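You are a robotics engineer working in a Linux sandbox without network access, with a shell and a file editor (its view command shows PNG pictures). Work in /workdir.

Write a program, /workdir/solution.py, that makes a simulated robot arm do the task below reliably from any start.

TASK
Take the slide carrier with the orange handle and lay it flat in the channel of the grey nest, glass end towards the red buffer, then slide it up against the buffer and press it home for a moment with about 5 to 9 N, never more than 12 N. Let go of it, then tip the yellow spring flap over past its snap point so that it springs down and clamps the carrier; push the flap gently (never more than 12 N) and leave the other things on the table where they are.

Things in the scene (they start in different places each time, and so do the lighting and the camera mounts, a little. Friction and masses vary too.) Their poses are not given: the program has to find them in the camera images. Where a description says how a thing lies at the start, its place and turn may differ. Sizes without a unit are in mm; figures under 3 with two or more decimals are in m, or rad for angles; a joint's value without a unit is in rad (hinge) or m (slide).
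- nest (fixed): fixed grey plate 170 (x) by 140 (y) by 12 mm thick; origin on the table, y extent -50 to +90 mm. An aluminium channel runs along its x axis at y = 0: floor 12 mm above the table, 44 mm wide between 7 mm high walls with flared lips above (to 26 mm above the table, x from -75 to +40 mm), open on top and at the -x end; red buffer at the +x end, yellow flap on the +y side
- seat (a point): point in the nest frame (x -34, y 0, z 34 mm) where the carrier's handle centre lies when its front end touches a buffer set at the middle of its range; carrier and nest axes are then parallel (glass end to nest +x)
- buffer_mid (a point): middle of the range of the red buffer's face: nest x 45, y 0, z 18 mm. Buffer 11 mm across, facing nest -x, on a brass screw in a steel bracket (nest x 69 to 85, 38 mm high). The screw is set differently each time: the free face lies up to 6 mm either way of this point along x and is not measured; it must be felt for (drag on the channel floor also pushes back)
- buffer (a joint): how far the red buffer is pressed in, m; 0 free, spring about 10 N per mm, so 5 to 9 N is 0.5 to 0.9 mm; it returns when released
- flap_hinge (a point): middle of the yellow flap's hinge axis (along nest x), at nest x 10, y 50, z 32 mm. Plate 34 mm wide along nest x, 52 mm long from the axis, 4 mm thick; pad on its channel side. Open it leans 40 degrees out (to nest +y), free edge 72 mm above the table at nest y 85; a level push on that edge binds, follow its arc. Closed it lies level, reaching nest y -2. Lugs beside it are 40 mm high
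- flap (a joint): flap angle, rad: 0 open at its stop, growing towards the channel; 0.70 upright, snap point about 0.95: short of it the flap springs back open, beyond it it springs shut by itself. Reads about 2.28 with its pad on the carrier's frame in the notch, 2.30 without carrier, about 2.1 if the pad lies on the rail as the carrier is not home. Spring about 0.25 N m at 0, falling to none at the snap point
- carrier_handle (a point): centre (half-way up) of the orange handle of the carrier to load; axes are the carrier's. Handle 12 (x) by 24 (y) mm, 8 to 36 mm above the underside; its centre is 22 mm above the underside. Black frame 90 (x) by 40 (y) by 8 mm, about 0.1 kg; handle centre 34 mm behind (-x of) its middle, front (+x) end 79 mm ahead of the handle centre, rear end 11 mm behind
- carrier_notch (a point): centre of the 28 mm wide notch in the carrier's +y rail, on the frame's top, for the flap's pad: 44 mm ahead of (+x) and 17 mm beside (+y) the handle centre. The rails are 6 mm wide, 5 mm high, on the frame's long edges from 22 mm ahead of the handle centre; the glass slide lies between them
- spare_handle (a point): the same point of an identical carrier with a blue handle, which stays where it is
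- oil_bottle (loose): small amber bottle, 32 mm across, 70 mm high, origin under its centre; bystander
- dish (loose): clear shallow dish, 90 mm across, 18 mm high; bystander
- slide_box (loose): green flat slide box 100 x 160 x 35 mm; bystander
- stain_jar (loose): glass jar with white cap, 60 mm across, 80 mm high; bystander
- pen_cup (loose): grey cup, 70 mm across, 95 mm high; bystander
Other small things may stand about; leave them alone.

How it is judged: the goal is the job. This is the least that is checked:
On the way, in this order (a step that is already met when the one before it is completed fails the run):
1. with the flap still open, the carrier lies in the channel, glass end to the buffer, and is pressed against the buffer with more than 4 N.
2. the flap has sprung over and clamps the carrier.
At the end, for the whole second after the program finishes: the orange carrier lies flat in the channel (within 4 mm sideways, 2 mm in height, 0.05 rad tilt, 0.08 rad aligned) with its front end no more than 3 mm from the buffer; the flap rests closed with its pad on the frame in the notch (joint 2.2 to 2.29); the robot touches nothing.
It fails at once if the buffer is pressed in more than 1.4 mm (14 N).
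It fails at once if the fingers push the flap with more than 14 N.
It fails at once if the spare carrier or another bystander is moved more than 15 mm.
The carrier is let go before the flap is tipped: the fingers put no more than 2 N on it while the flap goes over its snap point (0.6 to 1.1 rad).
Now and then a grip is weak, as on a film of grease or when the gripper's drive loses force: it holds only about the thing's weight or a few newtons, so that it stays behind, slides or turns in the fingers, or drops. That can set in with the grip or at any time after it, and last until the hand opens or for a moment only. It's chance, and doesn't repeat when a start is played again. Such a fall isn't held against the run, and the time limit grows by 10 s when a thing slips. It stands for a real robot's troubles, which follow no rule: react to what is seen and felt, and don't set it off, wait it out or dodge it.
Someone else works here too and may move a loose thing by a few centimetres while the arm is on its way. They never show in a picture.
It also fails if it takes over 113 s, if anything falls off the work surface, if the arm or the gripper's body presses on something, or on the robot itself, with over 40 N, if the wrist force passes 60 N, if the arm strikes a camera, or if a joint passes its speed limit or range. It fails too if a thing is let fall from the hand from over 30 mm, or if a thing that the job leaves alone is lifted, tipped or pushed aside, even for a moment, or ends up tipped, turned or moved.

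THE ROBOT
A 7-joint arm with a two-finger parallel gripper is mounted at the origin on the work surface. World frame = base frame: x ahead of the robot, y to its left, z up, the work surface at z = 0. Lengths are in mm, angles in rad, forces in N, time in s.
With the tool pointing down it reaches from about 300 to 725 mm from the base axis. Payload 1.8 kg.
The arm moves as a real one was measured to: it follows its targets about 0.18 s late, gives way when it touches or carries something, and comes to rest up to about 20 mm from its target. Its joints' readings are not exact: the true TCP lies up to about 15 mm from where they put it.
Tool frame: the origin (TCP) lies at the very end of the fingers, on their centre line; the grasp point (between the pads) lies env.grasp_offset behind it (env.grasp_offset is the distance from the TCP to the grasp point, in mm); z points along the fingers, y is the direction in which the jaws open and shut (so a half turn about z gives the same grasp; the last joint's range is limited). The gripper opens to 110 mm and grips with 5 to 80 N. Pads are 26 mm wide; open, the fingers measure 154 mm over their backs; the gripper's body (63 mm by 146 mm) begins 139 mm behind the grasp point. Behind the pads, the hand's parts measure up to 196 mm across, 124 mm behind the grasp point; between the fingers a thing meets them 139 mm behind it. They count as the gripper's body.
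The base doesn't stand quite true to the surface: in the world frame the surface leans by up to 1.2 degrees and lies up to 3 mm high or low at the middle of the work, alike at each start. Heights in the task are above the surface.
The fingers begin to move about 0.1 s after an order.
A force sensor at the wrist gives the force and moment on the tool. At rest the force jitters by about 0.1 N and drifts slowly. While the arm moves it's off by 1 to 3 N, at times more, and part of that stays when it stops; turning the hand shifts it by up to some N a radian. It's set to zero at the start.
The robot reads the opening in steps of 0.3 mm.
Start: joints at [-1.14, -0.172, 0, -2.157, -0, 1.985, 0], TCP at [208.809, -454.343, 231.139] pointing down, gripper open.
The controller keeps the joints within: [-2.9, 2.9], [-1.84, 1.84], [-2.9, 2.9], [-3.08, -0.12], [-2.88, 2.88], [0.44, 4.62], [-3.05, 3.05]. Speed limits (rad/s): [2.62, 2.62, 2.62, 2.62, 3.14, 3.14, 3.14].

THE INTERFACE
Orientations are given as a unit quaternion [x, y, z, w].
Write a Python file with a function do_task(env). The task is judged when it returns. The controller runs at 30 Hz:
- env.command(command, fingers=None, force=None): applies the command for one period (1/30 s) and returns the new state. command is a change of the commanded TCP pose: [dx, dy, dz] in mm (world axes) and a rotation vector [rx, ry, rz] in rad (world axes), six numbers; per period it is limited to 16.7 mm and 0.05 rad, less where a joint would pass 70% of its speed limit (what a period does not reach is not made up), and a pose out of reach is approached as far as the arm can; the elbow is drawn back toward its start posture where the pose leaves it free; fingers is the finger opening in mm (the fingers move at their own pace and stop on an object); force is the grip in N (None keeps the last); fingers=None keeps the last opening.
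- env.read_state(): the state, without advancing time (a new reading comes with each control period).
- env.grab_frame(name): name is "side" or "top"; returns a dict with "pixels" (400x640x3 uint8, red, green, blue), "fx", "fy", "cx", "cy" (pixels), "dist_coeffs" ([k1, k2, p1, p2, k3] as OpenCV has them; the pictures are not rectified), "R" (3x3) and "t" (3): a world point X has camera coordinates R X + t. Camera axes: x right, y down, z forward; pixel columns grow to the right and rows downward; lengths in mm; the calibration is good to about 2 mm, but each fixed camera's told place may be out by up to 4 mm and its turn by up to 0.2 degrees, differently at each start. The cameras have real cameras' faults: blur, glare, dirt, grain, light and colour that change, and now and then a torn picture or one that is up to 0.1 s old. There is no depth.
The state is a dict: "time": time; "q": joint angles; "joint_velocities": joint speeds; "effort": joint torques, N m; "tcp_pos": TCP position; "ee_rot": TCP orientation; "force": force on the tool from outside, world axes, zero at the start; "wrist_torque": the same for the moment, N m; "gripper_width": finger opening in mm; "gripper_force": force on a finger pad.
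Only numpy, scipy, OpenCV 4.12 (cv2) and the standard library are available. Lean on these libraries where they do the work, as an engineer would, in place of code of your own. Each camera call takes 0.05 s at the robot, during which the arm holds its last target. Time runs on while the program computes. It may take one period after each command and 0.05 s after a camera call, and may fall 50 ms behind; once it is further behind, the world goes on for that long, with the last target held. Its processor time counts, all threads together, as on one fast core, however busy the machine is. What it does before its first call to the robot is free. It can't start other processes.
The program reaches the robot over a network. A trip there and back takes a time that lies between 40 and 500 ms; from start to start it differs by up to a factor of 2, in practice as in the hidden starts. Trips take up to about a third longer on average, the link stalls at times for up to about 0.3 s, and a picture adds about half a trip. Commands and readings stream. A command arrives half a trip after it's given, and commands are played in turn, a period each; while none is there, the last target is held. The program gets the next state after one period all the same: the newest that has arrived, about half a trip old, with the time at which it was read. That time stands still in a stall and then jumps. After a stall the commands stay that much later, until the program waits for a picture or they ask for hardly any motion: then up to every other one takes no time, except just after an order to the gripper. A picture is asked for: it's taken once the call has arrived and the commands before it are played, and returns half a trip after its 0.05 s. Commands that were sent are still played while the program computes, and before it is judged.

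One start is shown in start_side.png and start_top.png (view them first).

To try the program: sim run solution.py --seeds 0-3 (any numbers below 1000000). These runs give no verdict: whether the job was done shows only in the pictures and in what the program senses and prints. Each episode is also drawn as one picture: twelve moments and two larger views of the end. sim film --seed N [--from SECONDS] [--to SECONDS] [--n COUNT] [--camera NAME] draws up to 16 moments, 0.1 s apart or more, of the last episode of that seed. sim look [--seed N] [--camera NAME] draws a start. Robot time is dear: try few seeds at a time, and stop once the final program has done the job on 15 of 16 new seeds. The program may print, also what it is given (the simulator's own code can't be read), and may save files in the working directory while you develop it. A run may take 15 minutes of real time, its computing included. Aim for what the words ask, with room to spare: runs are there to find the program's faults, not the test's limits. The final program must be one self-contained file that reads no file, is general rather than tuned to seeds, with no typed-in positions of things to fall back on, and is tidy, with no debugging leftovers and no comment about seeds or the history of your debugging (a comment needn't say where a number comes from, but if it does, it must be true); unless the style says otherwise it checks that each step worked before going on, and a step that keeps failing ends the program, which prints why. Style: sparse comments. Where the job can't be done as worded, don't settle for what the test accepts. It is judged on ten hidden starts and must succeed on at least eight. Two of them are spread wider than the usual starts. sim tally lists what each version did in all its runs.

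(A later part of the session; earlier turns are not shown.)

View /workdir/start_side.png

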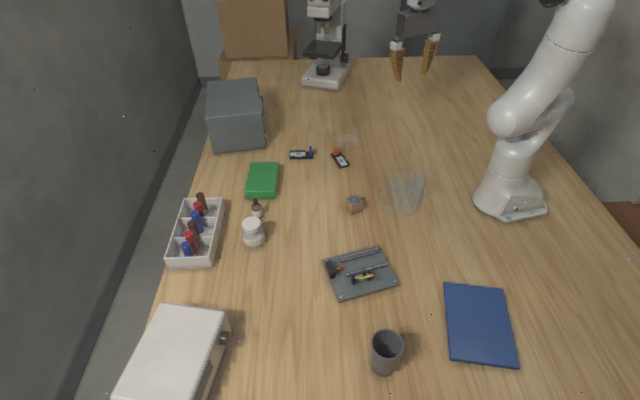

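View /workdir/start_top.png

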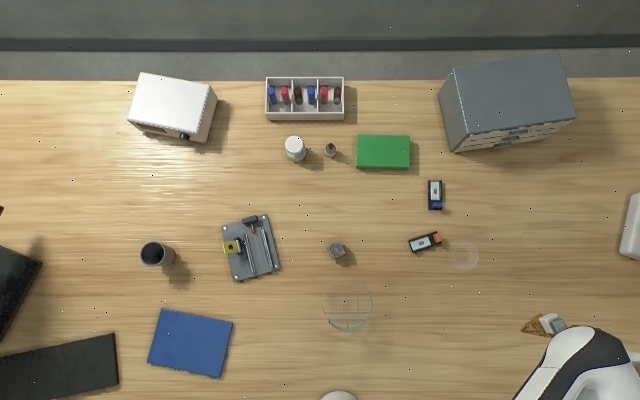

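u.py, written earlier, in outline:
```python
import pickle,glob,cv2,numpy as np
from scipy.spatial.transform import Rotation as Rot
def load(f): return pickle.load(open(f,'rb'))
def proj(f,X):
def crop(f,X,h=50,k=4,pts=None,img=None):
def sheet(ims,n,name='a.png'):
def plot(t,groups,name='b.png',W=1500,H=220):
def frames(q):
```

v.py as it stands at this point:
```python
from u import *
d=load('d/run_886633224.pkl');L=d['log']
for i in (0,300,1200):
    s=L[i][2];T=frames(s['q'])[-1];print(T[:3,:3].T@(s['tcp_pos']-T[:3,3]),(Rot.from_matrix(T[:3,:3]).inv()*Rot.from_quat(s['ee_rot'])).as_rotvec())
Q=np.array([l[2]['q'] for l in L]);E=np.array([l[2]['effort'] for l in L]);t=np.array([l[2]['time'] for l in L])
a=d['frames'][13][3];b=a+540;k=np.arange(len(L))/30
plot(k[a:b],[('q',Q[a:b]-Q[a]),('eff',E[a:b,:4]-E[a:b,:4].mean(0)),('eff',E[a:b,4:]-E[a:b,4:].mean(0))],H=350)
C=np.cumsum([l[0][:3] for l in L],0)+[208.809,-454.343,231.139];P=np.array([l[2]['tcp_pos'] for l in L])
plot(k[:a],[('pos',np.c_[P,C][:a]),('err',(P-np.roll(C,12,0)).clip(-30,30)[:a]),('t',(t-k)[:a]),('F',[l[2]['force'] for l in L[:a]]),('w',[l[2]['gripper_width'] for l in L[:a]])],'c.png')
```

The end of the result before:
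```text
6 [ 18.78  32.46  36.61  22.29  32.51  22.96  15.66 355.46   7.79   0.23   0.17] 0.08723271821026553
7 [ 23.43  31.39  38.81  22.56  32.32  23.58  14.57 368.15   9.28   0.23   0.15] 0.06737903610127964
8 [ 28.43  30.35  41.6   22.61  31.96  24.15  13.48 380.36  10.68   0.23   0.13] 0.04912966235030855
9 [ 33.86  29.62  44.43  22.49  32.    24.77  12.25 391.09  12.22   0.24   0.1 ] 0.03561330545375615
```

```bash
cd /workdir; cat > p1_vision.py <<'E'
"""Load the orange slide carrier into the nest, press it home and close the flap.

Units are mm, rad, N and s.
"""
from collections import deque, namedtuple

import cv2
import numpy as np
from scipy.optimize import least_squares
from scipy.spatial.transform import Rotation

cv2.setNumThreads(1)

RATE = 30
EX, EY, EZ = np.eye(3)


class StepFailed(Exception):
    pass


class Pose:
    def __init__(self, p=(0, 0, 0), R=np.eye(3)):
        self.p, self.R = np.array(p, float), np.array(R, float)

    def __call__(self, points):
        return np.asarray(points, float) @ self.R.T + self.p

    def __mul__(self, other):
        return Pose(self(other.p), self.R @ other.R)

    def __sub__(self, other):
        return np.r_[self.p - other.p, Rotation.from_matrix(self.R @ other.R.T).as_rotvec()]

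    def __add__(self, twist):
        return Pose(self.p + twist[:3], turn(twist[3:]) @ self.R)

    def inv(self):
        return Pose(-self.p @ self.R, self.R.T)

    def shifted(self, by):
        return Pose(self.p + by, self.R)

    @property
    def yaw(self):
        return np.arctan2(self.R[1, 0], self.R[0, 0])


def turn(rotvec):
    return cv2.Rodrigues(np.array(rotvec, float))[0]


def wrap(angle):
    return (angle + np.pi) % (2 * np.pi) - np.pi


# ---------------------------------------------------------------- shapes

Part = namedtuple("Part", "corners faces normals colour layer")

WOOD, GREY, STEEL, BRIGHT = (185, 155, 115), (115, 120, 120), (60, 60, 62), (175, 175, 175)
BLACK, GLASS, STAIN, WHITE = (30, 30, 30), (185, 200, 200), (140, 90, 130), (215, 215, 210)
ORANGE, BLUE, YELLOW, RED = (215, 110, 55), (55, 70, 150), (175, 160, 50), (170, 60, 50)
AMBER = (180, 125, 55)


def prism(x_range, outline, colour, layer):
    """A convex (y, z) outline drawn out along x. Higher layers hide lower ones."""
    n = len(outline)
    corners = np.array([(x, y, z) for x in x_range for y, z in outline], float)
    faces = [list(range(n)), list(range(n, 2 * n))]
    faces += [[i, (i + 1) % n, (i + 1) % n + n, i + n] for i in range(n)]
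    normals = []
    for face in faces:
        a, b, c = corners[face[:3]]
        normal = np.cross(b - a, c - a)
        normals.append(normal / np.linalg.norm(normal) * np.sign(normal @ (a - corners.mean(0))))
    return Part(corners, faces, np.array(normals), colour, layer)


def box(x, y, z, colour, layer):
    return prism(x, [(y[0], z[0]), (y[1], z[0]), (y[1], z[1]), (y[0], z[1])], colour, layer)


def placed(parts, pose):
    return [p._replace(corners=pose(p.corners), normals=p.normals @ pose.R.T) for p in parts]


def carrier_shape(handle=ORANGE):
    """Origin on the underside, below the handle's centre."""
    return [box((-11, 79), (-20, 20), (0, 8), BLACK, 2),
            box((15, 75), (-13, 13), (8, 9.5), GLASS, 3),
            box((38, 52), (-5, 5), (9.5, 9.6), STAIN, 4),
            box((22, 79), (-20, -14), (8, 13), BLACK, 5),
            box((22, 30), (14, 20), (8, 13), BLACK, 5),
            box((58, 79), (14, 20), (8, 13), BLACK, 5),
            box((-6, 6), (-12, 12), (8, 36), handle, 7)]


def nest_shape(flap=0.0):
    parts = [box((-85, 85), (-50, 90), (0, 12), GREY, 0),
             box((69, 85), (-22, 22), (12, 38), STEEL, 6),
             box((45, 54), (-5, 5), (13, 23), RED, 1),
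             box((-15, -9), (43, 57), (12, 40), STEEL, 8),
             box((29, 35), (43, 57), (12, 40), STEEL, 8)]
    for s in (-1, 1):
        lip = [(22 * s, 19), (28 * s, 26), (30 * s, 25), (25 * s, 19)]
        parts.append(prism((-75, 40), lip, BRIGHT, 6 if s > 0 else 1))
        parts += [box((74 * s - 3.5, 74 * s + 3.5), (y - 3.5, y + 3.5), (12, 14), WHITE, 1)
                  for y in (-39, 79)]
    hinge = Pose((10, 50, 32), turn(EX * (flap - 0.70)))
    return parts + placed([box((-17, 17), (-2, 2), (0, 52), YELLOW, 9)], hinge)


def hand_shape(opening, D=(11, 43, 122, 143, 15, 40, 35, 85, 21, 40, 13)):
    parts = [box((-31.5, 31.5), (-73, 73), (-232, -158), GREY, 12)]
    finger = [(0, 0), (2, 0), (D[8], -D[9]), (D[6], -D[7]), (D[5], -D[2]), (0, -D[2])]
    for s in (-1, 1):
        parts.append(prism((-D[10], D[10]), [(s * (y + opening / 2), z) for y, z in finger], AMBER, 7))
        y = s * (np.array([D[0], D[1]]) + opening / 2)
        parts.append(box((-D[4], D[4]), y, (-D[3], -D[2]), WHITE, 10))
        y = s * (np.array([15, 41]) + opening / 2)
        parts.append(box((-10, 10), y, (-158, -D[3]), STEEL, 11))
    return parts


# ---------------------------------------------------------------- vision

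class Picture:
    def __init__(self, frame):
        pixels = frame["pixels"]
        median = cv2.medianBlur(pixels, 3)
        stuck = (pixels.max(2) < 3) | (pixels.min(2) > 252)
        self.pixels = np.where(stuck[..., None], median, pixels).astype(np.float32)
        self.view = Pose(frame["t"], frame["R"])
        self.eye = self.view.inv().p
        self.focal = np.array([frame["fx"], frame["fy"]])
        self.centre = np.array([frame["cx"], frame["cy"]])
        self.distortion = np.array(frame["dist_coeffs"], float)

    def project(self, points):
        # cv2.projectPoints always works out Jacobians too, which is too slow for whole maps.
        c = self.view(points)
        x, y = c[..., 0] / c[..., 2], c[..., 1] / c[..., 2]
        k1, k2, p1, p2, k3 = self.distortion
        r2 = x * x + y * y
        k = 1 + r2 * (k1 + r2 * (k2 + r2 * k3)) + 2 * (p1 * y + p2 * x)
        return np.stack([x * k + p2 * r2, y * k + p1 * r2], -1) * self.focal + self.centre


class Patch:
    """The piece of a picture round some parts, in which parts are drawn and compared."""
    FINE = 4

    def __init__(self, picture, parts, margin=6, empty=None):
        self.picture = picture
        uv = picture.project(np.vstack([p.corners for p in parts]))
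        limit = np.array(picture.pixels.shape[1::-1])
        self.low = np.clip(uv.min(0).astype(int) - margin, 0, limit - 4)
        high = np.clip(uv.max(0).astype(int) + margin + 2, self.low + 4, limit)
        self.size = tuple(int(v) for v in high - self.low)
        window = np.s_[self.low[1]:high[1], self.low[0]:high[0]]
        self.seen = cv2.GaussianBlur(picture.pixels[window], (0, 0), 0.6).reshape(-1, 3)
        self.backdrop = np.ones_like(self.seen)
        if empty is not None:
            self.backdrop = cv2.GaussianBlur(empty.pixels[window], (0, 0), 0.7).reshape(-1, 3)
            self.backdrop /= self.backdrop.mean(0)

    def labels(self, parts):
        """A fine image of shades (0 is the backdrop) and each shade's nominal colour."""
        eye = self.picture.eye
        image = np.zeros((self.size[1] * self.FINE, self.size[0] * self.FINE), np.uint8)
        shades = {(WOOD,): 0}
        def depth(part):
            return part.layer, -np.sum((part.corners.mean(0) - eye)[:2] ** 2)
        for part in sorted(parts, key=depth):
            uv = (self.picture.project(part.corners) - self.low + 0.5) * self.FINE - 0.5
            uv = np.rint(uv * 16).astype(np.int32)
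            sight = eye - part.corners[[face[0] for face in part.faces]]
            keys = np.rint(part.normals * 2).tolist()
            for i in np.flatnonzero((sight * part.normals).sum(1) > 0):
                shade = shades.setdefault((part.colour, *keys[i]), len(shades))
                cv2.fillConvexPoly(image, uv[part.faces[i]], shade, cv2.LINE_8, 4)
        return image, list(shades)

    def coverage(self, parts, blur=0.85):
        image, shades = self.labels(parts)
        cover = [cv2.GaussianBlur(cv2.resize(cv2.compare(image, i, cv2.CMP_EQ), self.size,
                                             interpolation=cv2.INTER_AREA).astype(np.float32),
                                  (0, 0), blur).ravel() for i in range(len(shades))]
        return np.array(cover).T / 255, np.array([s[0] for s in shades], np.float32)
E
cat > v.py <<'E'
from u import *
from p1_vision import *
ims=[]
fr=[load(f) for f in sorted(glob.glob('d/cap*'))]
for d,(u,v) in zip(fr,[(291,193),(251,215),(316,238),(274,194)]):
    a=np.mean([f['pixels'] for f in d['top']],0).astype(np.uint8)
    ims.append(cv2.resize(a[v-40:v+40,u-40:u+40],None,fx=6,fy=6,interpolation=cv2.INTER_CUBIC))
for d,(u,v) in zip(fr,[(402,210),(400,228),(414,215),(408,205)]):
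    a=np.mean([f['pixels'] for f in d['top']],0).astype(np.uint8)
    ims.append(cv2.resize(a[v-40:v+40,u-40:u+40],None,fx=6,fy=6,interpolation=cv2.INTER_CUBIC))
for d,(u,v) in zip(fr,[(304,235),(330,266),(354,220),(308,262)]):
    a=np.mean([f['pixels'] for f in d['side']],0).astype(np.uint8)
    ims.append(cv2.resize(a[v-40:v+40,u-40:u+40],None,fx=6,fy=6,interpolation=cv2.INTER_CUBIC))
sheet(ims,4)
for d in fr:
  for n in d:
    g=[f['pixels'].astype(np.float32).mean(2) for f in d[n]]
    print(n,np.array([cv2.phaseCorrelate(g[0],x)[0] for x in g[1:]]).ravel(),np.array([x.mean() for x in g]),np.std(g[0]-g[1]))
E
python3 v.py
```

View /workdir/a.png

```text
top [ 0.    0.   -0.    0.   -0.    0.    0.   -0.01] [166.75 166.75 166.76 166.76 166.75] 0.8584253
side [ 0.02 -0.    0.    0.    0.02 -0.01  0.01 -0.  ] [140.37 128.54 138.88 128.91 141.11] 5.690998
top [ 0. -0.  0. -0.  0. -0.  0. -0.] [152.47 152.47 152.47 152.47 152.47] 0.62912226
side [-0.01  0.01  0.01  0.01  0.01  0.01  0.01  0.01] [108.23 108.23 117.53 109.52 125.06] 1.235048
top [-0.01 -0.   -0.   -0.02  0.01  0.    0.01 -0.01] [137.28 137.51 137.58 137.29 137.4 ] 9.387665
side [-0.01  0.    0.01 -0.01 -0.01  0.   -0.    0.02] [103.2  102.61 101.53 106.23 118.1 ] 1.3062375
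top [-0.01  0.   -0.01 -0.   -0.01  0.   -0.01  0.01] [142.05 142.09 142.01 141.98 142.05] 2.186526
side [-0.   -0.01 -0.    0.   -0.    0.   -0.    0.01] [100.13  92.33 100.13  84.33 100.13] 2.545041
```

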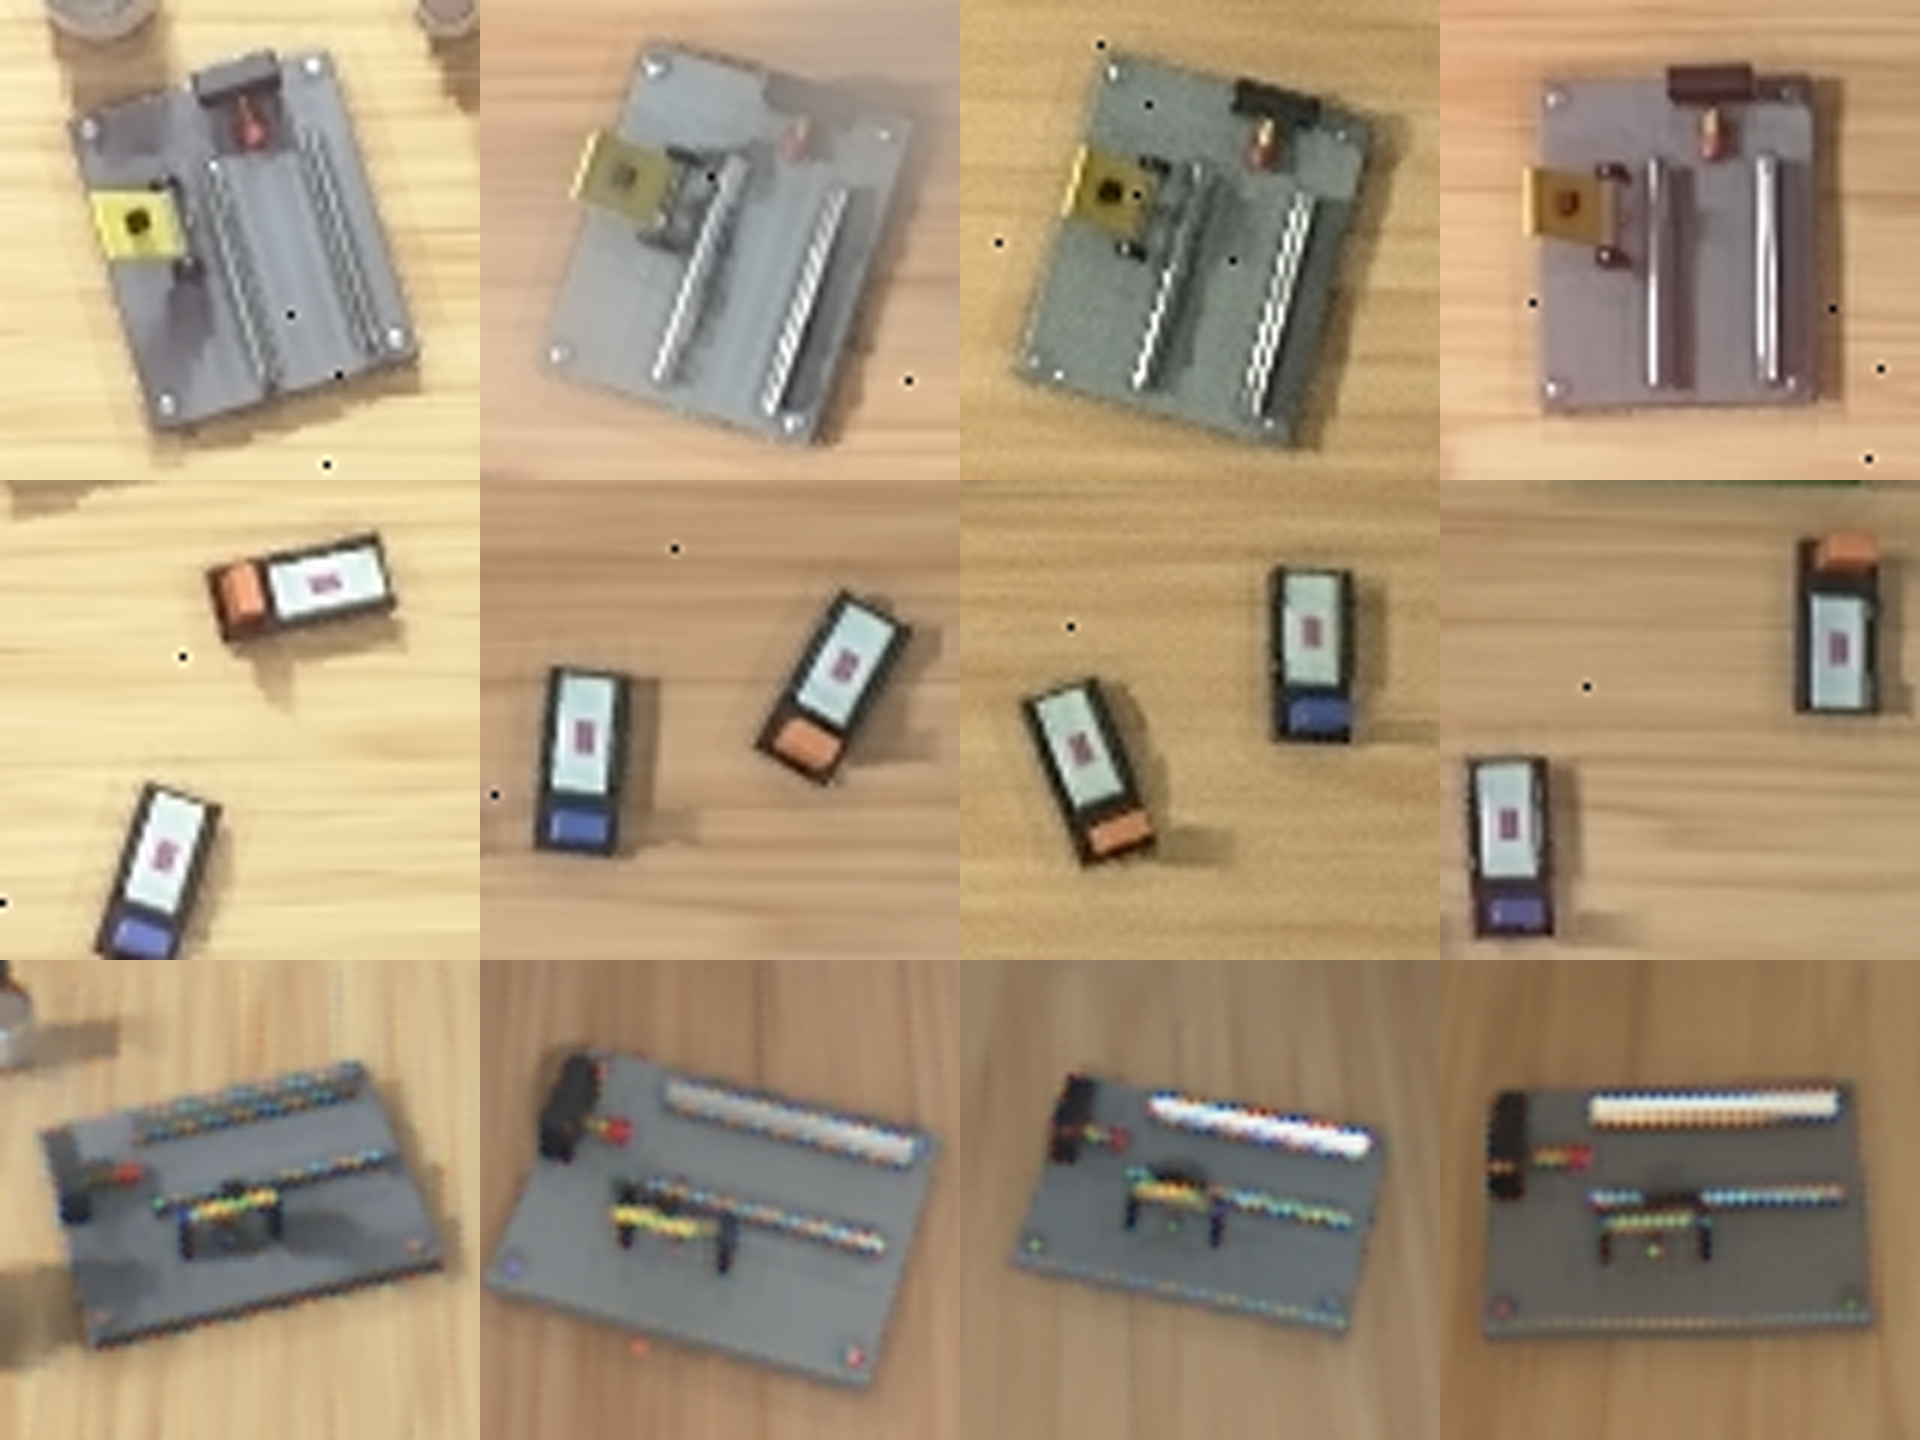

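```bash
cd /workdir; python3 - <<'E'
s=open('p1_vision.py').read()
s=s[:s.index("class Patch:")].rstrip()+'''

    def on_level(self, uv, z):
        """The point at height z that is seen at pixel uv."""
        normal = ((uv - self.centre) / self.focal).reshape(1, 1, 2)
        ray = np.r_[cv2.undistortPoints(normal, np.eye(3), self.distortion).ravel(), 1] @ self.view.R
        return self.eye + ray * (z - self.eye[2]) / ray[2]

    def across(self, point):
        """Two unit vectors square to the line of sight: a level one and a rising one."""
        sight = (point - self.eye) / np.linalg.norm(point - self.eye)
        level = np.cross(sight, EZ) / np.linalg.norm(sight[:2])
        return np.array([level, np.cross(level, sight)])


class Patch:
    """The piece of a picture round some parts, in which parts are drawn and compared."""
    FINE, BLUR = 4, 0.9

    def __init__(self, picture, parts, margin, empty=None):
        self.picture = picture
        uv = picture.project(np.vstack([p.corners for p in parts]))
        limit = np.array(picture.pixels.shape[1::-1])
        self.low = np.clip(uv.min(0).astype(int) - margin, 0, limit - 4)
        self.high = np.clip(uv.max(0).astype(int) + margin + 2, self.low + 4, limit)
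        self.size = tuple(int(v) for v in self.high - self.low)
        window = np.s_[self.low[1]:self.high[1], self.low[0]:self.high[0]]
        self.seen = picture.pixels[window]
        self.backdrop = np.ones_like(self.seen)
        if empty is not None:
            self.backdrop = empty.pixels[window] / np.median(empty.pixels[window], (0, 1))
        self.shades = {(WOOD,): 0}

    def labels(self, parts):
        """A fine image of shade numbers: one per colour and facing, 0 for the backdrop."""
        eye = self.picture.eye
        image = np.zeros((self.size[1] * self.FINE, self.size[0] * self.FINE), np.uint8)
        for part in sorted(parts, key=lambda p: (p.layer, -np.hypot(*(p.corners.mean(0) - eye)[:2]))):
            uv = (self.picture.project(part.corners) - self.low + 0.5) * self.FINE - 0.5
            uv = np.rint(uv * 16).astype(np.int32)
            sight = eye - part.corners[[face[0] for face in part.faces]]
            for i in np.flatnonzero((sight * part.normals).sum(1) > 0):
                shade = self.shades.setdefault(part.shades[i], len(self.shades))
                cv2.fillConvexPoly(image, uv[part.faces[i]], shade, cv2.LINE_8, 4)
        return image

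    def shrink(self, fine):
        small = cv2.resize(fine, self.size, interpolation=cv2.INTER_AREA)
        return cv2.GaussianBlur(small.astype(np.float32), (0, 0), self.BLUR)

    def nominal(self):
        return np.array([shade[0] for shade in self.shades], np.float32)

    def draw(self, parts, colours=None):
        labels = self.labels(parts)
        table = np.zeros((256, 1, 4), np.uint8)
        table[:len(self.shades), 0, :3] = self.nominal()
        if colours is not None:
            table[:len(colours), 0, :3] = np.clip(colours + 0.5, 0, 255)
        behind = self.backdrop * table[0, 0, :3]
        table[0] = 0, 0, 0, 255
        image = self.shrink(cv2.LUT(cv2.merge([labels] * 4), table))
        return image[..., :3] + behind * image[..., 3:] / 255

    def colours(self, parts, weights):
        """The shades' colours that explain the picture best, drawn towards the nominal ones."""
        labels = self.labels(parts)
        cover = np.array([self.shrink(cv2.compare(labels, i, cv2.CMP_EQ)).ravel()
                          for i in range(len(self.shades))]) / 255
        seen, nominal = self.seen.reshape(-1, 3), self.nominal()
        nominal *= np.median(seen / (cover.T @ nominal), 0)
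        bare, stiffness = cover[0].copy(), 0.7
        for c in range(3):
            cover[0] = bare * self.backdrop[..., c].ravel()
            nominal[:, c] = np.linalg.solve(cover * weights @ cover.T + stiffness * np.eye(len(cover)),
                                            cover * weights @ seen[:, c] + stiffness * nominal[:, c])
        return nominal


def vivid(image):
    """Play brightness down against colour, since shadows change it."""
    return cv2.transform(image, np.eye(3) - 0.65 / 3)


def search(picture, shape, poses, reach, count=1, empty=None):
    """Slide the shape, in each pose, up to `reach` pixels. Returns the best (score, pose) pairs."""
    found = []
    for pose in poses:
        parts = placed(shape, pose)
        patch = Patch(picture, parts, 2, empty)
        low, high = np.maximum(patch.low - reach, 0), patch.high + reach
        scores = cv2.matchTemplate(vivid(picture.pixels[low[1]:high[1], low[0]:high[0]]),
                                   vivid(patch.draw(parts)), cv2.TM_CCOEFF_NORMED)
        for _ in range(count):
            _, score, _, at = cv2.minMaxLoc(scores)
            cv2.circle(scores, at, 10, -1, -1)
            uv = picture.project(pose.p) + low + at - patch.low
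            found.append((score, Pose(picture.on_level(uv, pose.p[2]), pose.R)))
    best = []
    for score, pose in sorted(found, key=lambda f: -f[0]):
        if all(np.linalg.norm(pose.p - other.p) > 30 for _, other in best):
            best.append((score, pose))
    return best[:count]


def refine(picture, shape, pose, freedoms, others=(), empty=None, rounds=7):
    """Gauss-Newton fit of a drawn shape to the picture. Returns (score, pose).

    Each freedom is a small twist, worth a fraction of a pixel.
    """
    def scene(at):
        return placed(shape, at) + list(others)

    patch = Patch(picture, placed(shape, pose), 4, empty)
    weights = np.ones(patch.seen.size // 3, np.float32)
    freedoms = np.array(freedoms, float)
    for _ in range(rounds):
        colours = patch.colours(scene(pose), weights)
        drawn = patch.draw(scene(pose), colours)
        hue = drawn / (np.linalg.norm(drawn, axis=2, keepdims=True) + 1)

        def unshaded(change):
            return (change - 0.65 * hue * (change * hue).sum(2, keepdims=True)).reshape(-1, 3)

        miss = unshaded(patch.seen - drawn)
        size = np.linalg.norm(miss, axis=1)
        weights = 1 / (1 + (size / (3.5 * np.median(size) + 0.5)) ** 2)
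        slopes = np.array([unshaded(patch.draw(scene(pose + f), colours)
                                    - patch.draw(scene(pose + -f), colours)).ravel() / 2
                           for f in freedoms])
        root = np.sqrt(weights).repeat(3)
        step = np.linalg.lstsq((slopes * root).T, miss.ravel() * root, rcond=1e-3)[0]
        pose = pose + np.clip(1.3 * step, -2.5, 2.5) @ freedoms
        if np.abs(step).max() < 0.05:
            break
    drawn = patch.draw(scene(pose))
    return cv2.matchTemplate(vivid(patch.seen), vivid(drawn), cv2.TM_CCOEFF_NORMED).item(), pose


def slides(directions):
    return [np.r_[1.5 * d, 0, 0, 0] for d in directions]


def turns(axes, angle=0.03):
    return [np.r_[0, 0, 0, angle * a] for a in axes]


ON_TABLE = slides([EX, EY]) + turns([EZ])


def yawed(pose, angles):
    return [pose + np.r_[0, 0, 0, 0, 0, a] for a in angles]


def find(pictures, shape, rest=Pose()):
    """Look for the shape all over the arm's reach. Returns a score and a pose for each picture."""
    middle = Pose((550, 0, 0)) * rest
    starts = yawed(middle, np.arange(24) * np.pi / 12)
    best = None
    for source in pictures:
        for _, guess in search(source, shape, starts, np.array([170, 105]), count=3):
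            hits = [search(p, shape, yawed(guess, [-0.3, -0.15, 0, 0.15, 0.3]), 10)[0] for p in pictures]
            total = sum(score for score, _ in hits)
            if best is None or total > best[0]:
                best = total, hits
    return [refine(p, shape, pose, ON_TABLE, rounds=12) for p, (_, pose) in zip(pictures, best[1])]
'''
s=s.replace('"corners faces normals colour layer"','"corners faces normals shades layer"')
s=s.replace("    return Part(corners, faces, np.array(normals), colour, layer)","    shades = [(colour, *np.rint(normal * 2).tolist()) for normal in normals]\n    return Part(corners, faces, np.array(normals), shades, layer)")
s=s.replace("        self.pixels = np.where(stuck[..., None], median, pixels).astype(np.float32)","        pixels = np.where(stuck[..., None], median, pixels).astype(np.float32)\n        self.pixels = cv2.GaussianBlur(pixels, (0, 0), 0.8)")
open('p1_vision.py','w').write(s)
E
cat >> u.py <<'E'
def show(V,pic,parts,focus=None,empty=None,S=300):
    p=V.Patch(pic,focus or parts,5,empty);c=p.colours(parts,np.ones(p.seen.size//3));k=S/max(p.size)
    o=np.zeros((S,2*S,3),np.uint8);g=150/p.seen.mean()
    for i,a in enumerate((p.seen,p.draw(parts,c))):
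        a=cv2.resize((a*g*.85).clip(0,255).astype(np.uint8),None,fx=k,fy=k,interpolation=cv2.INTER_CUBIC)[:S,:S];o[:a.shape[0],i*S:i*S+a.shape[1]]=a
    return o
E
cat > v.py <<'E'
from u import *
from p1_vision import *
import p1_vision as V,time
fr=[[d['top'][0],d['side'][0]] for d in map(load,sorted(glob.glob('d/cap*')))]
d=load('d/run_886633224.pkl');fr.append([d['frames'][0][1],d['frames'][1][1]])
ims=[]
for f in fr:
    P=[Picture(x) for x in f]
    for sh in (nest_shape(),carrier_shape()):
        t=time.process_time();r=find(P,sh);print(*['%.2f %s %.3f |'%(s,p.p,p.yaw) for s,p in r],'%.2f'%(time.process_time()-t))
        ims+=[show(V,p,placed(sh,q[1]),S=240) for p,q in zip(P,r)]
sheet(ims,4)
ims=[];E=Picture(d['frames'][1][1])
for n,f,s,i in d['frames'][2:]:
    if n=='top':continue
    p=Picture(f);T=Pose(s['tcp_pos'],Rot.from_quat(s['ee_rot']).as_matrix());sh=hand_shape(s['gripper_width'])
    sc,g=search(p,sh[1:],[T],10)[0];A=p.across(T.p);g=T.shifted(A.T@A@(g.p-T.p))
    s2,h=refine(p,sh,g,slides(A),empty=E);print(T.p,'%.2f %.2f'%(sc,s2),A@(g.p-T.p),A@(h.p-T.p))
    ims.append(show(V,p,placed(sh,h),empty=E))
sheet(ims,3,'b.png')
E
export OMP_NUM_THREADS=1; python3 v.py
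```

View /workdir/a.png

View /workdir/b.png

```text
0.80 [628.44 128.05   0.  ] 0.257 | 0.83 [631.16 122.17   0.  ] 0.259 | 0.91
0.85 [ 624.45 -190.24    0.  ] -1.379 | 0.84 [ 626.29 -191.51    0.  ] -1.371 | 0.72
0.75 [549.54 225.09   0.  ] -0.289 | 0.91 [544.48 229.49   0.  ] -0.292 | 1.06
0.87 [ 501.29 -227.27    0.  ] -0.523 | 0.95 [ 498.49 -218.14    0.  ] -0.545 | 0.73
0.81 [477.02  38.48   0.  ] -0.241 | 0.89 [479.86  48.48   0.  ] -0.252 | 0.96
0.88 [ 503.13 -193.01    0.  ] 0.364 | 0.89 [ 505.57 -179.85    0.  ] 0.324 | 0.72
0.72 [596.92 194.67   0.  ] 0.057 | 0.87 [595.71 199.     0.  ] 0.042 | 0.99
0.89 [ 653.04 -271.69    0.  ] 3.100 | 0.91 [ 653.03 -266.92    0.  ] 3.095 | 0.69
0.78 [558.47  72.58   0.  ] -0.254 | 0.87 [562.75  79.55   0.  ] -0.258 | 0.96
0.86 [ 518.36 -189.3     0.  ] 0.224 | 0.84 [ 524.19 -179.4     0.  ] 0.205 | 0.67
[ 496.05 -242.41  194.6 ] 0.43 0.60 [ 3.44 -9.42] [ 1.62 -9.29]
[ 498.77 -244.27  121.46] 0.49 0.46 [ 3.51 -6.61] [ 3.12 -9.4 ]
[ 497.1  -247.77  121.2 ] 0.57 0.67 [  3.63 -13.2 ] [  1.96 -12.18]
[ 497.09 -247.78  121.2 ] 0.61 0.64 [  3.63 -13.2 ] [  2.23 -13.08]
[597.98 -96.27 144.26] 0.60 0.61 [  2.5  -12.18] [  4.15 -11.91]
[552.47 151.07 142.89] 0.50 0.56 [ 7.76 -7.85] [ 5.88 -8.22]
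[499.43 438.95 413.94] 0.46 0.27 [ 6.99 -7.24] [ 3.91 -2.51]
[499.4  438.97 413.78] 0.57 0.34 [  3.   -15.35] [ 3.28 -8.22]
[495.49 440.14 412.06] 0.70 0.57 [ 4.06 -9.07] [ 1.61 -8.18]
[501.23 437.02 458.17] 0.41 0.24 [ 2.3  -8.82] [  2.27 -12.82]
[500.62 437.71 458.17] 0.35 0.23 [ 3.79 -8.68] [  2.78 -13.07]
[500.53 438.85 458.12] 0.44 0.44 [ 2.17 -7.33] [ 4.24 -0.73]
[ 296.22 -503.58   38.42] 0.65 0.75 [ -2.65 -11.98] [ -1.91 -12.52]
[ 297.24 -506.54   -2.34] 0.63 0.59 [  1.33 -11.95] [ -1.18 -12.05]
```

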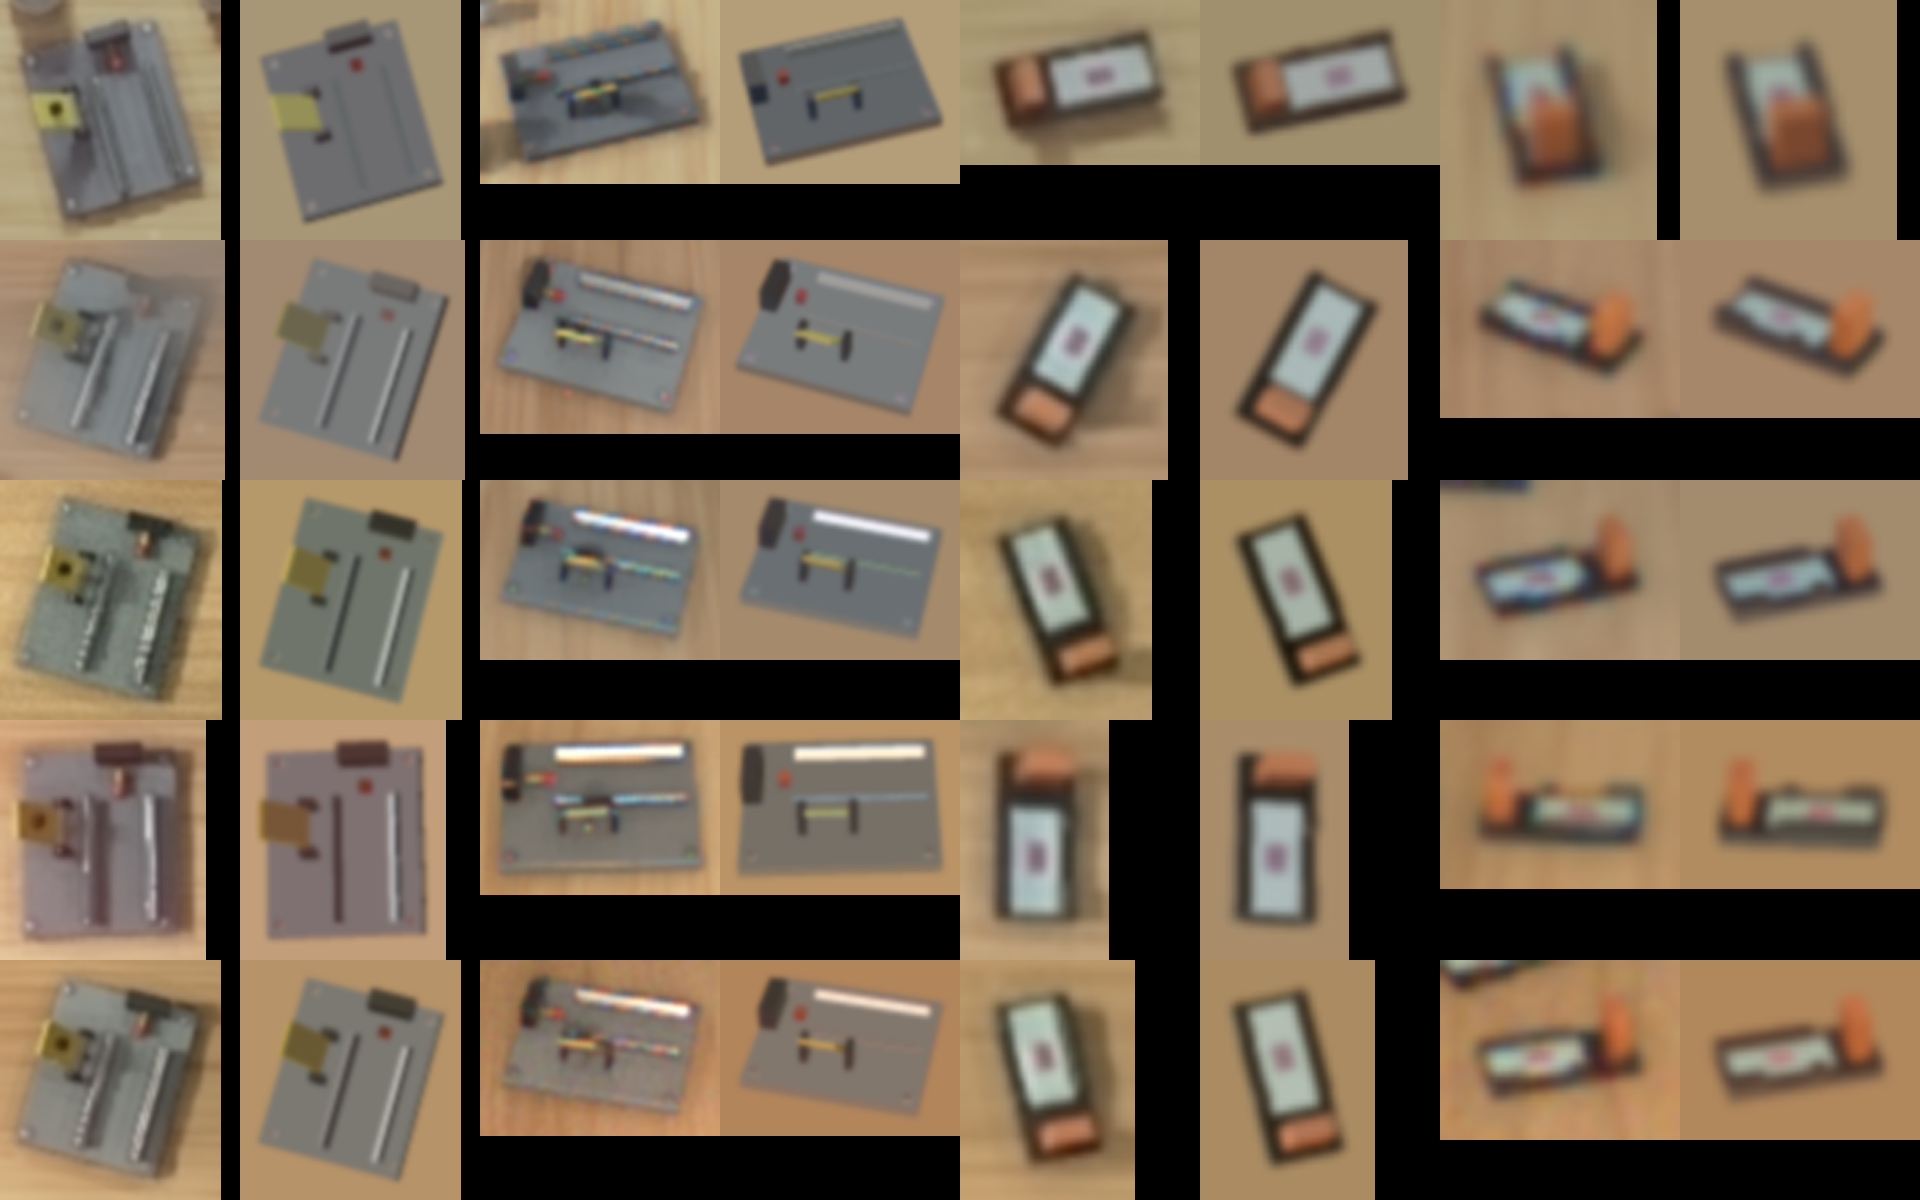

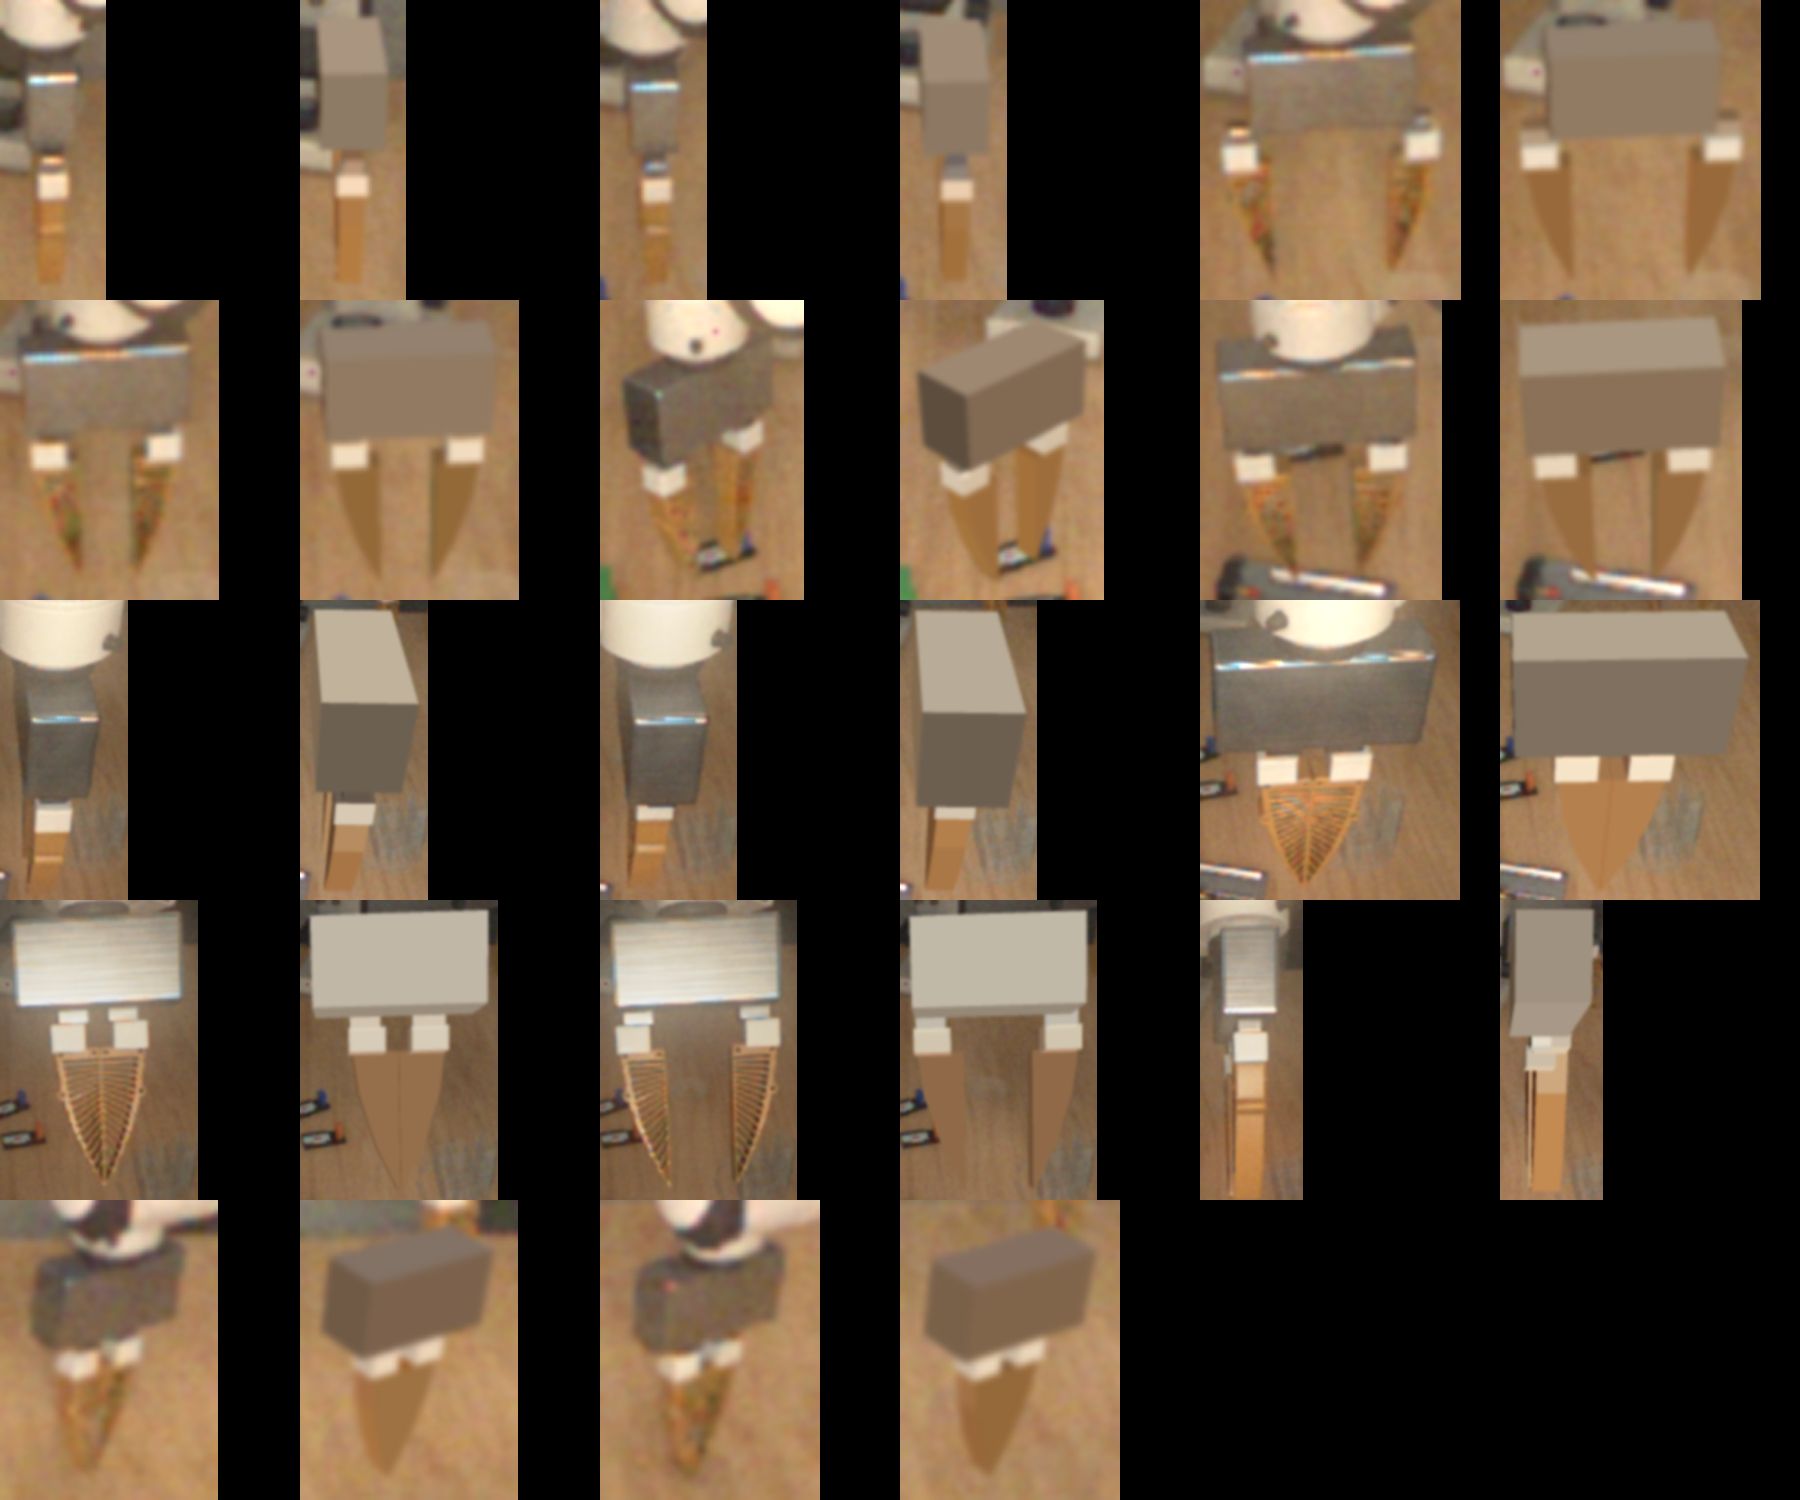

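```bash
cd /workdir; cat > dims.py <<'E'
from u import *
from p1_vision import *
import p1_vision as V,sys
def hand(w,D):
    parts = [box((-D[11], D[11]), (-D[12], D[12]), (-232, -D[13]), STEEL, 12)]
    finger = [(0, 0), (2, 0), (D[8], -40), (D[6], -80), (D[5], -D[2]), (0, -D[2])]
    for s in (-1, 1):
        parts.append(prism((-D[10], D[10]), [(s * (y + w / 2), z) for y, z in finger], AMBER, 7))
        parts.append(box((-D[4], D[4]), s * (np.array([D[0], D[1]]) + w / 2), (-D[3], -D[2]), WHITE, 10))
        parts.append(box((-D[14], D[14]), s * (np.array([D[7], D[9]]) + w / 2), (-D[13], -D[3]), GREY, 11))
    return parts
def car(w,D):
    return [box((-11, 79), (-20, 20), (0, 8), BLACK, 2),
            box((D[0], D[1]), (-D[2], D[2]), (8, D[3]), GLASS, 3),
            box((D[4], D[5]), (-D[6], D[6]), (D[3], D[3]+.1), STAIN, 4)]+carrier_shape()[3:]
def nest(w,D):
    parts = [box((-85, 85), (-50, 90), (0, 12), GREY, 0),
             box((69, 85), (-D[0], D[0]), (12, 38), STEEL, 6),
             box((45, 54), (-5, 5), (13, 23), RED, 1),box((54, 69), (-2.5, 2.5), (15.5, 20.5), AMBER, 1),
             box((10-D[1], 10-D[2]), (50-D[3], 50+D[3]), (12, 40), STEEL, 8),
             box((10+D[2], 10+D[1]), (50-D[3], 50+D[3]), (12, 40), STEEL, 8)]
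    for s in (-1, 1):
        lip = [(22 * s, 19), (D[4] * s, D[9]), (D[5] * s, D[10]), (D[6] * s, 19)]
        parts.append(prism((-75, 40), lip, BRIGHT, 6 if s > 0 else 1))
        parts += [box((D[7] * s - 3, D[7] * s + 3), (y - 3, y + 3), (12, 14), WHITE, 1) for y in (20-D[8], 20+D[8])]
    hinge = Pose((10, 50, 32), turn(EX * (- 0.70)))
    return parts + placed([box((-17, 17), (-2, 2), (D[11], 52), YELLOW, 9),box((-D[12],D[12]),(-12,-2),(33-D[13],33+D[13]),BLACK,10)], hinge)
d=load('d/run_886633224.pkl');obs=[]
if sys.argv[1]=='hand':
    fn=hand;D=np.array([12,41,118,143,14,40,34,12,20,35,13,23,72,160,10.]);E=Picture(d['frames'][1][1])
    for n,f,s,i in d['frames'][2:]:
        if n=='top':continue
        p=Picture(f);T=Pose(s['tcp_pos'],Rot.from_quat(s['ee_rot']).as_matrix());A=p.across(T.p);T=T.shifted(A.T@[3,-9])
        obs.append([Patch(p,placed(fn(s['gripper_width'],D)[1:],T),5,E),T,slides(A)+turns([np.cross(*A)],.01),s['gripper_width'],Pose(s['tcp_pos'],T.R),A])
else:
    fn,D,sh=(car,np.array([17,75,12.5,10,38,52,5]),carrier_shape()) if sys.argv[1]=='car' else (nest,np.array([20,25,19,7,28,31,25,75,60,26,25,4,5,4.]),nest_shape())
    fr=[[x['top'][0],x['side'][0]] for x in map(load,sorted(glob.glob('d/cap*')))]+[[d['frames'][0][1],d['frames'][1][1]]]
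    for f in fr:
        P=[Picture(x) for x in f]
        for p,(s,T) in zip(P,find(P,sh)): obs.append([Patch(p,placed(sh,T),4),T,ON_TABLE,0,T,np.eye(3)[:2]])
for it in range(16):
    n=len(D);H=np.eye(n+3*len(obs))*1e-6;g=np.zeros(len(H));H[:n,:n]+=np.eye(n)*2
    for k,(pa,T,fre,w,_,_) in enumerate(obs):
        W=np.ones(pa.seen.size//3)
        for _ in range(2):
            c=pa.colours(placed(fn(w,D),T),W);dr=lambda D,T:pa.draw(placed(fn(w,D),T),c);a=dr(D,T);hue=a/(np.linalg.norm(a,axis=2,keepdims=True)+1)
            un=lambda x:(x-.65*hue*(x*hue).sum(2,keepdims=True)).reshape(-1,3)
            m=un(pa.seen-a);z=np.linalg.norm(m,axis=1);sg=np.median(z)+.5;W=1/(1+(z/4/sg)**2)
        J=np.array([un(dr(D+e,T)-dr(D-e,T)).ravel()/2 for e in np.eye(n)]+[un(dr(D,T+f)-dr(D,T+-f)).ravel()/2 for f in fre])
        ix=np.r_[:n,n+3*k:n+3*k+3];Jw=J*W.repeat(3)/sg**2;H[np.ix_(ix,ix)]+=Jw@J.T;g[ix]+=Jw@m.ravel()
    x=np.linalg.solve(H,g).clip(-1.5,1.5);D=D+x[:n]
    for k,o in enumerate(obs): o[1]=o[1]+x[n+3*k:n+3*k+3]@np.array(o[2])
print(sys.argv[1],D,x[:n])
for o in obs: print(o[1].p,o[5]@(o[1].p-o[4].p),(o[1]-o[4])[3:]*1000,'%.3f'%o[1].yaw)
E
export OMP_NUM_THREADS=1; for k in hand car nest; do python3 dims.py $k > $k.txt & done; wait; cat hand.txt car.txt nest.txt
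```

```text
hand [ 11.89  41.32 126.5  150.92  13.57  39.72  36.07   6.95  18.13  34.5   12.27  23.52  73.07 165.53  10.84] [-0.02 -0.04  0.38  0.38  0.    0.05 -0.1  -0.02 -0.2  -0.02 -0.02 -0.01 -0.01  0.39  0.02]
[ 493.68 -234.17  180.98] [  2.97 -15.82] [ 1.34 18.24 10.8 ] -0.013
[ 494.05 -235.65  108.84] [  5.32 -15.08] [ 1.39 19.7  12.94] -0.004
[ 493.56 -237.63  106.12] [  4.26 -18.02] [ 1.28 17.81 11.67] -1.541
[ 492.32 -237.69  106.33] [  5.48 -17.77] [ 1.76 24.45 16.02] -1.537
[592.   -86.24 130.42] [  5.77 -17.17] [-0.42 19.88 14.59] -0.807
[544.51 161.1  133.03] [  8.3  -13.86] [ 0.78 22.18 21.93] -1.532
[496.35 449.16 404.48] [  4.85 -13.4 ] [ 3.36 18.47 18.85] -0.041
[496.88 449.53 403.9 ] [  4.37 -14.01] [ 2.34 12.89 13.16] -0.047
[491.68 450.8  402.4 ] [  5.75 -13.73] [ 5.71 29.81 30.64] -1.559
[495.09 449.14 446.09] [  8.15 -16.25] [ 4.24 23.99 21.92] -1.619
[495.34 449.88 445.91] [  7.34 -16.51] [ 3.76 21.08 19.29] -1.618
[496.41 450.95 445.74] [  6.19 -16.68] [0.89 4.96 4.55] -0.058
[ 299.03 -494.54   22.22] [ -0.94 -18.75] [0.35 1.71 1.01] -1.045
[ 297.96 -496.7   -18.41] [  1.26 -18.81] [ 3.63 17.8  11.06] -1.015
car [20.2  75.89 14.02  8.82 38.48 53.39  4.37] [ 0.01  0.   -0.02  0.01  0.   -0.02  0.02]
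[ 624.12 -189.52    0.  ] [-0.33  0.72] [0.  0.  0.9] -1.378
[ 626.2  -191.55    0.  ] [-0.09 -0.04] [0.   0.   1.21] -1.369
[ 500.21 -226.93    0.  ] [-1.09  0.34] [0.   0.   0.24] -0.523
[ 498.19 -217.94    0.  ] [-0.3  0.2] [0.  0.  0.1] -0.545
[ 502.47 -193.9     0.  ] [-0.66 -0.89] [0.   0.   2.08] 0.367
[ 505.03 -180.8     0.  ] [-0.54 -0.95] [0.   0.   6.72] 0.331
[ 654.92 -271.72    0.  ] [ 1.88 -0.03] [ 0.    0.   -1.19] 3.099
[ 653.72 -267.56    0.  ] [ 0.68 -0.64] [ 0.   0.  -9.4] 3.085
[ 517.67 -189.96    0.  ] [-0.68 -0.67] [0.  0.  4.5] 0.228
[ 523.29 -179.81    0.  ] [-0.9  -0.41] [ 0.    0.   -5.59] 0.199
nest [23.72 24.4  17.18  7.43 27.06 31.67 23.2  80.3  63.44 25.56 24.99  5.08  6.51  4.06] [ 0.08  0.04 -0.1  -0.02  0.    0.3  -1.5   0.22  0.16  0.02  0.01  0.07 -0.08  0.18]
[628.26 127.78   0.  ] [-0.18 -0.27] [ 0.    0.   -3.29] 0.254
[630.83 122.15   0.  ] [-0.33 -0.03] [ 0.    0.   -1.45] 0.257
[549.53 223.96   0.  ] [-0.01 -1.12] [0.   0.   8.18] -0.281
[544.49 229.25   0.  ] [ 0.01 -0.24] [0.   0.   2.47] -0.290
[476.6   37.05   0.  ] [-0.42 -1.44] [0.   0.   4.68] -0.236
[479.49  48.16   0.  ] [-0.37 -0.32] [ 0.    0.   -0.77] -0.253
[596.73 193.37   0.  ] [-0.19 -1.3 ] [0.  0.  0.4] 0.057
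[595.47 199.06   0.  ] [-0.24  0.05] [ 0.    0.   -2.64] 0.039
[558.18  71.41   0.  ] [-0.28 -1.17] [0.   0.   5.52] -0.249
[562.38  79.12   0.  ] [-0.36 -0.44] [0.   0.   0.59] -0.257
```

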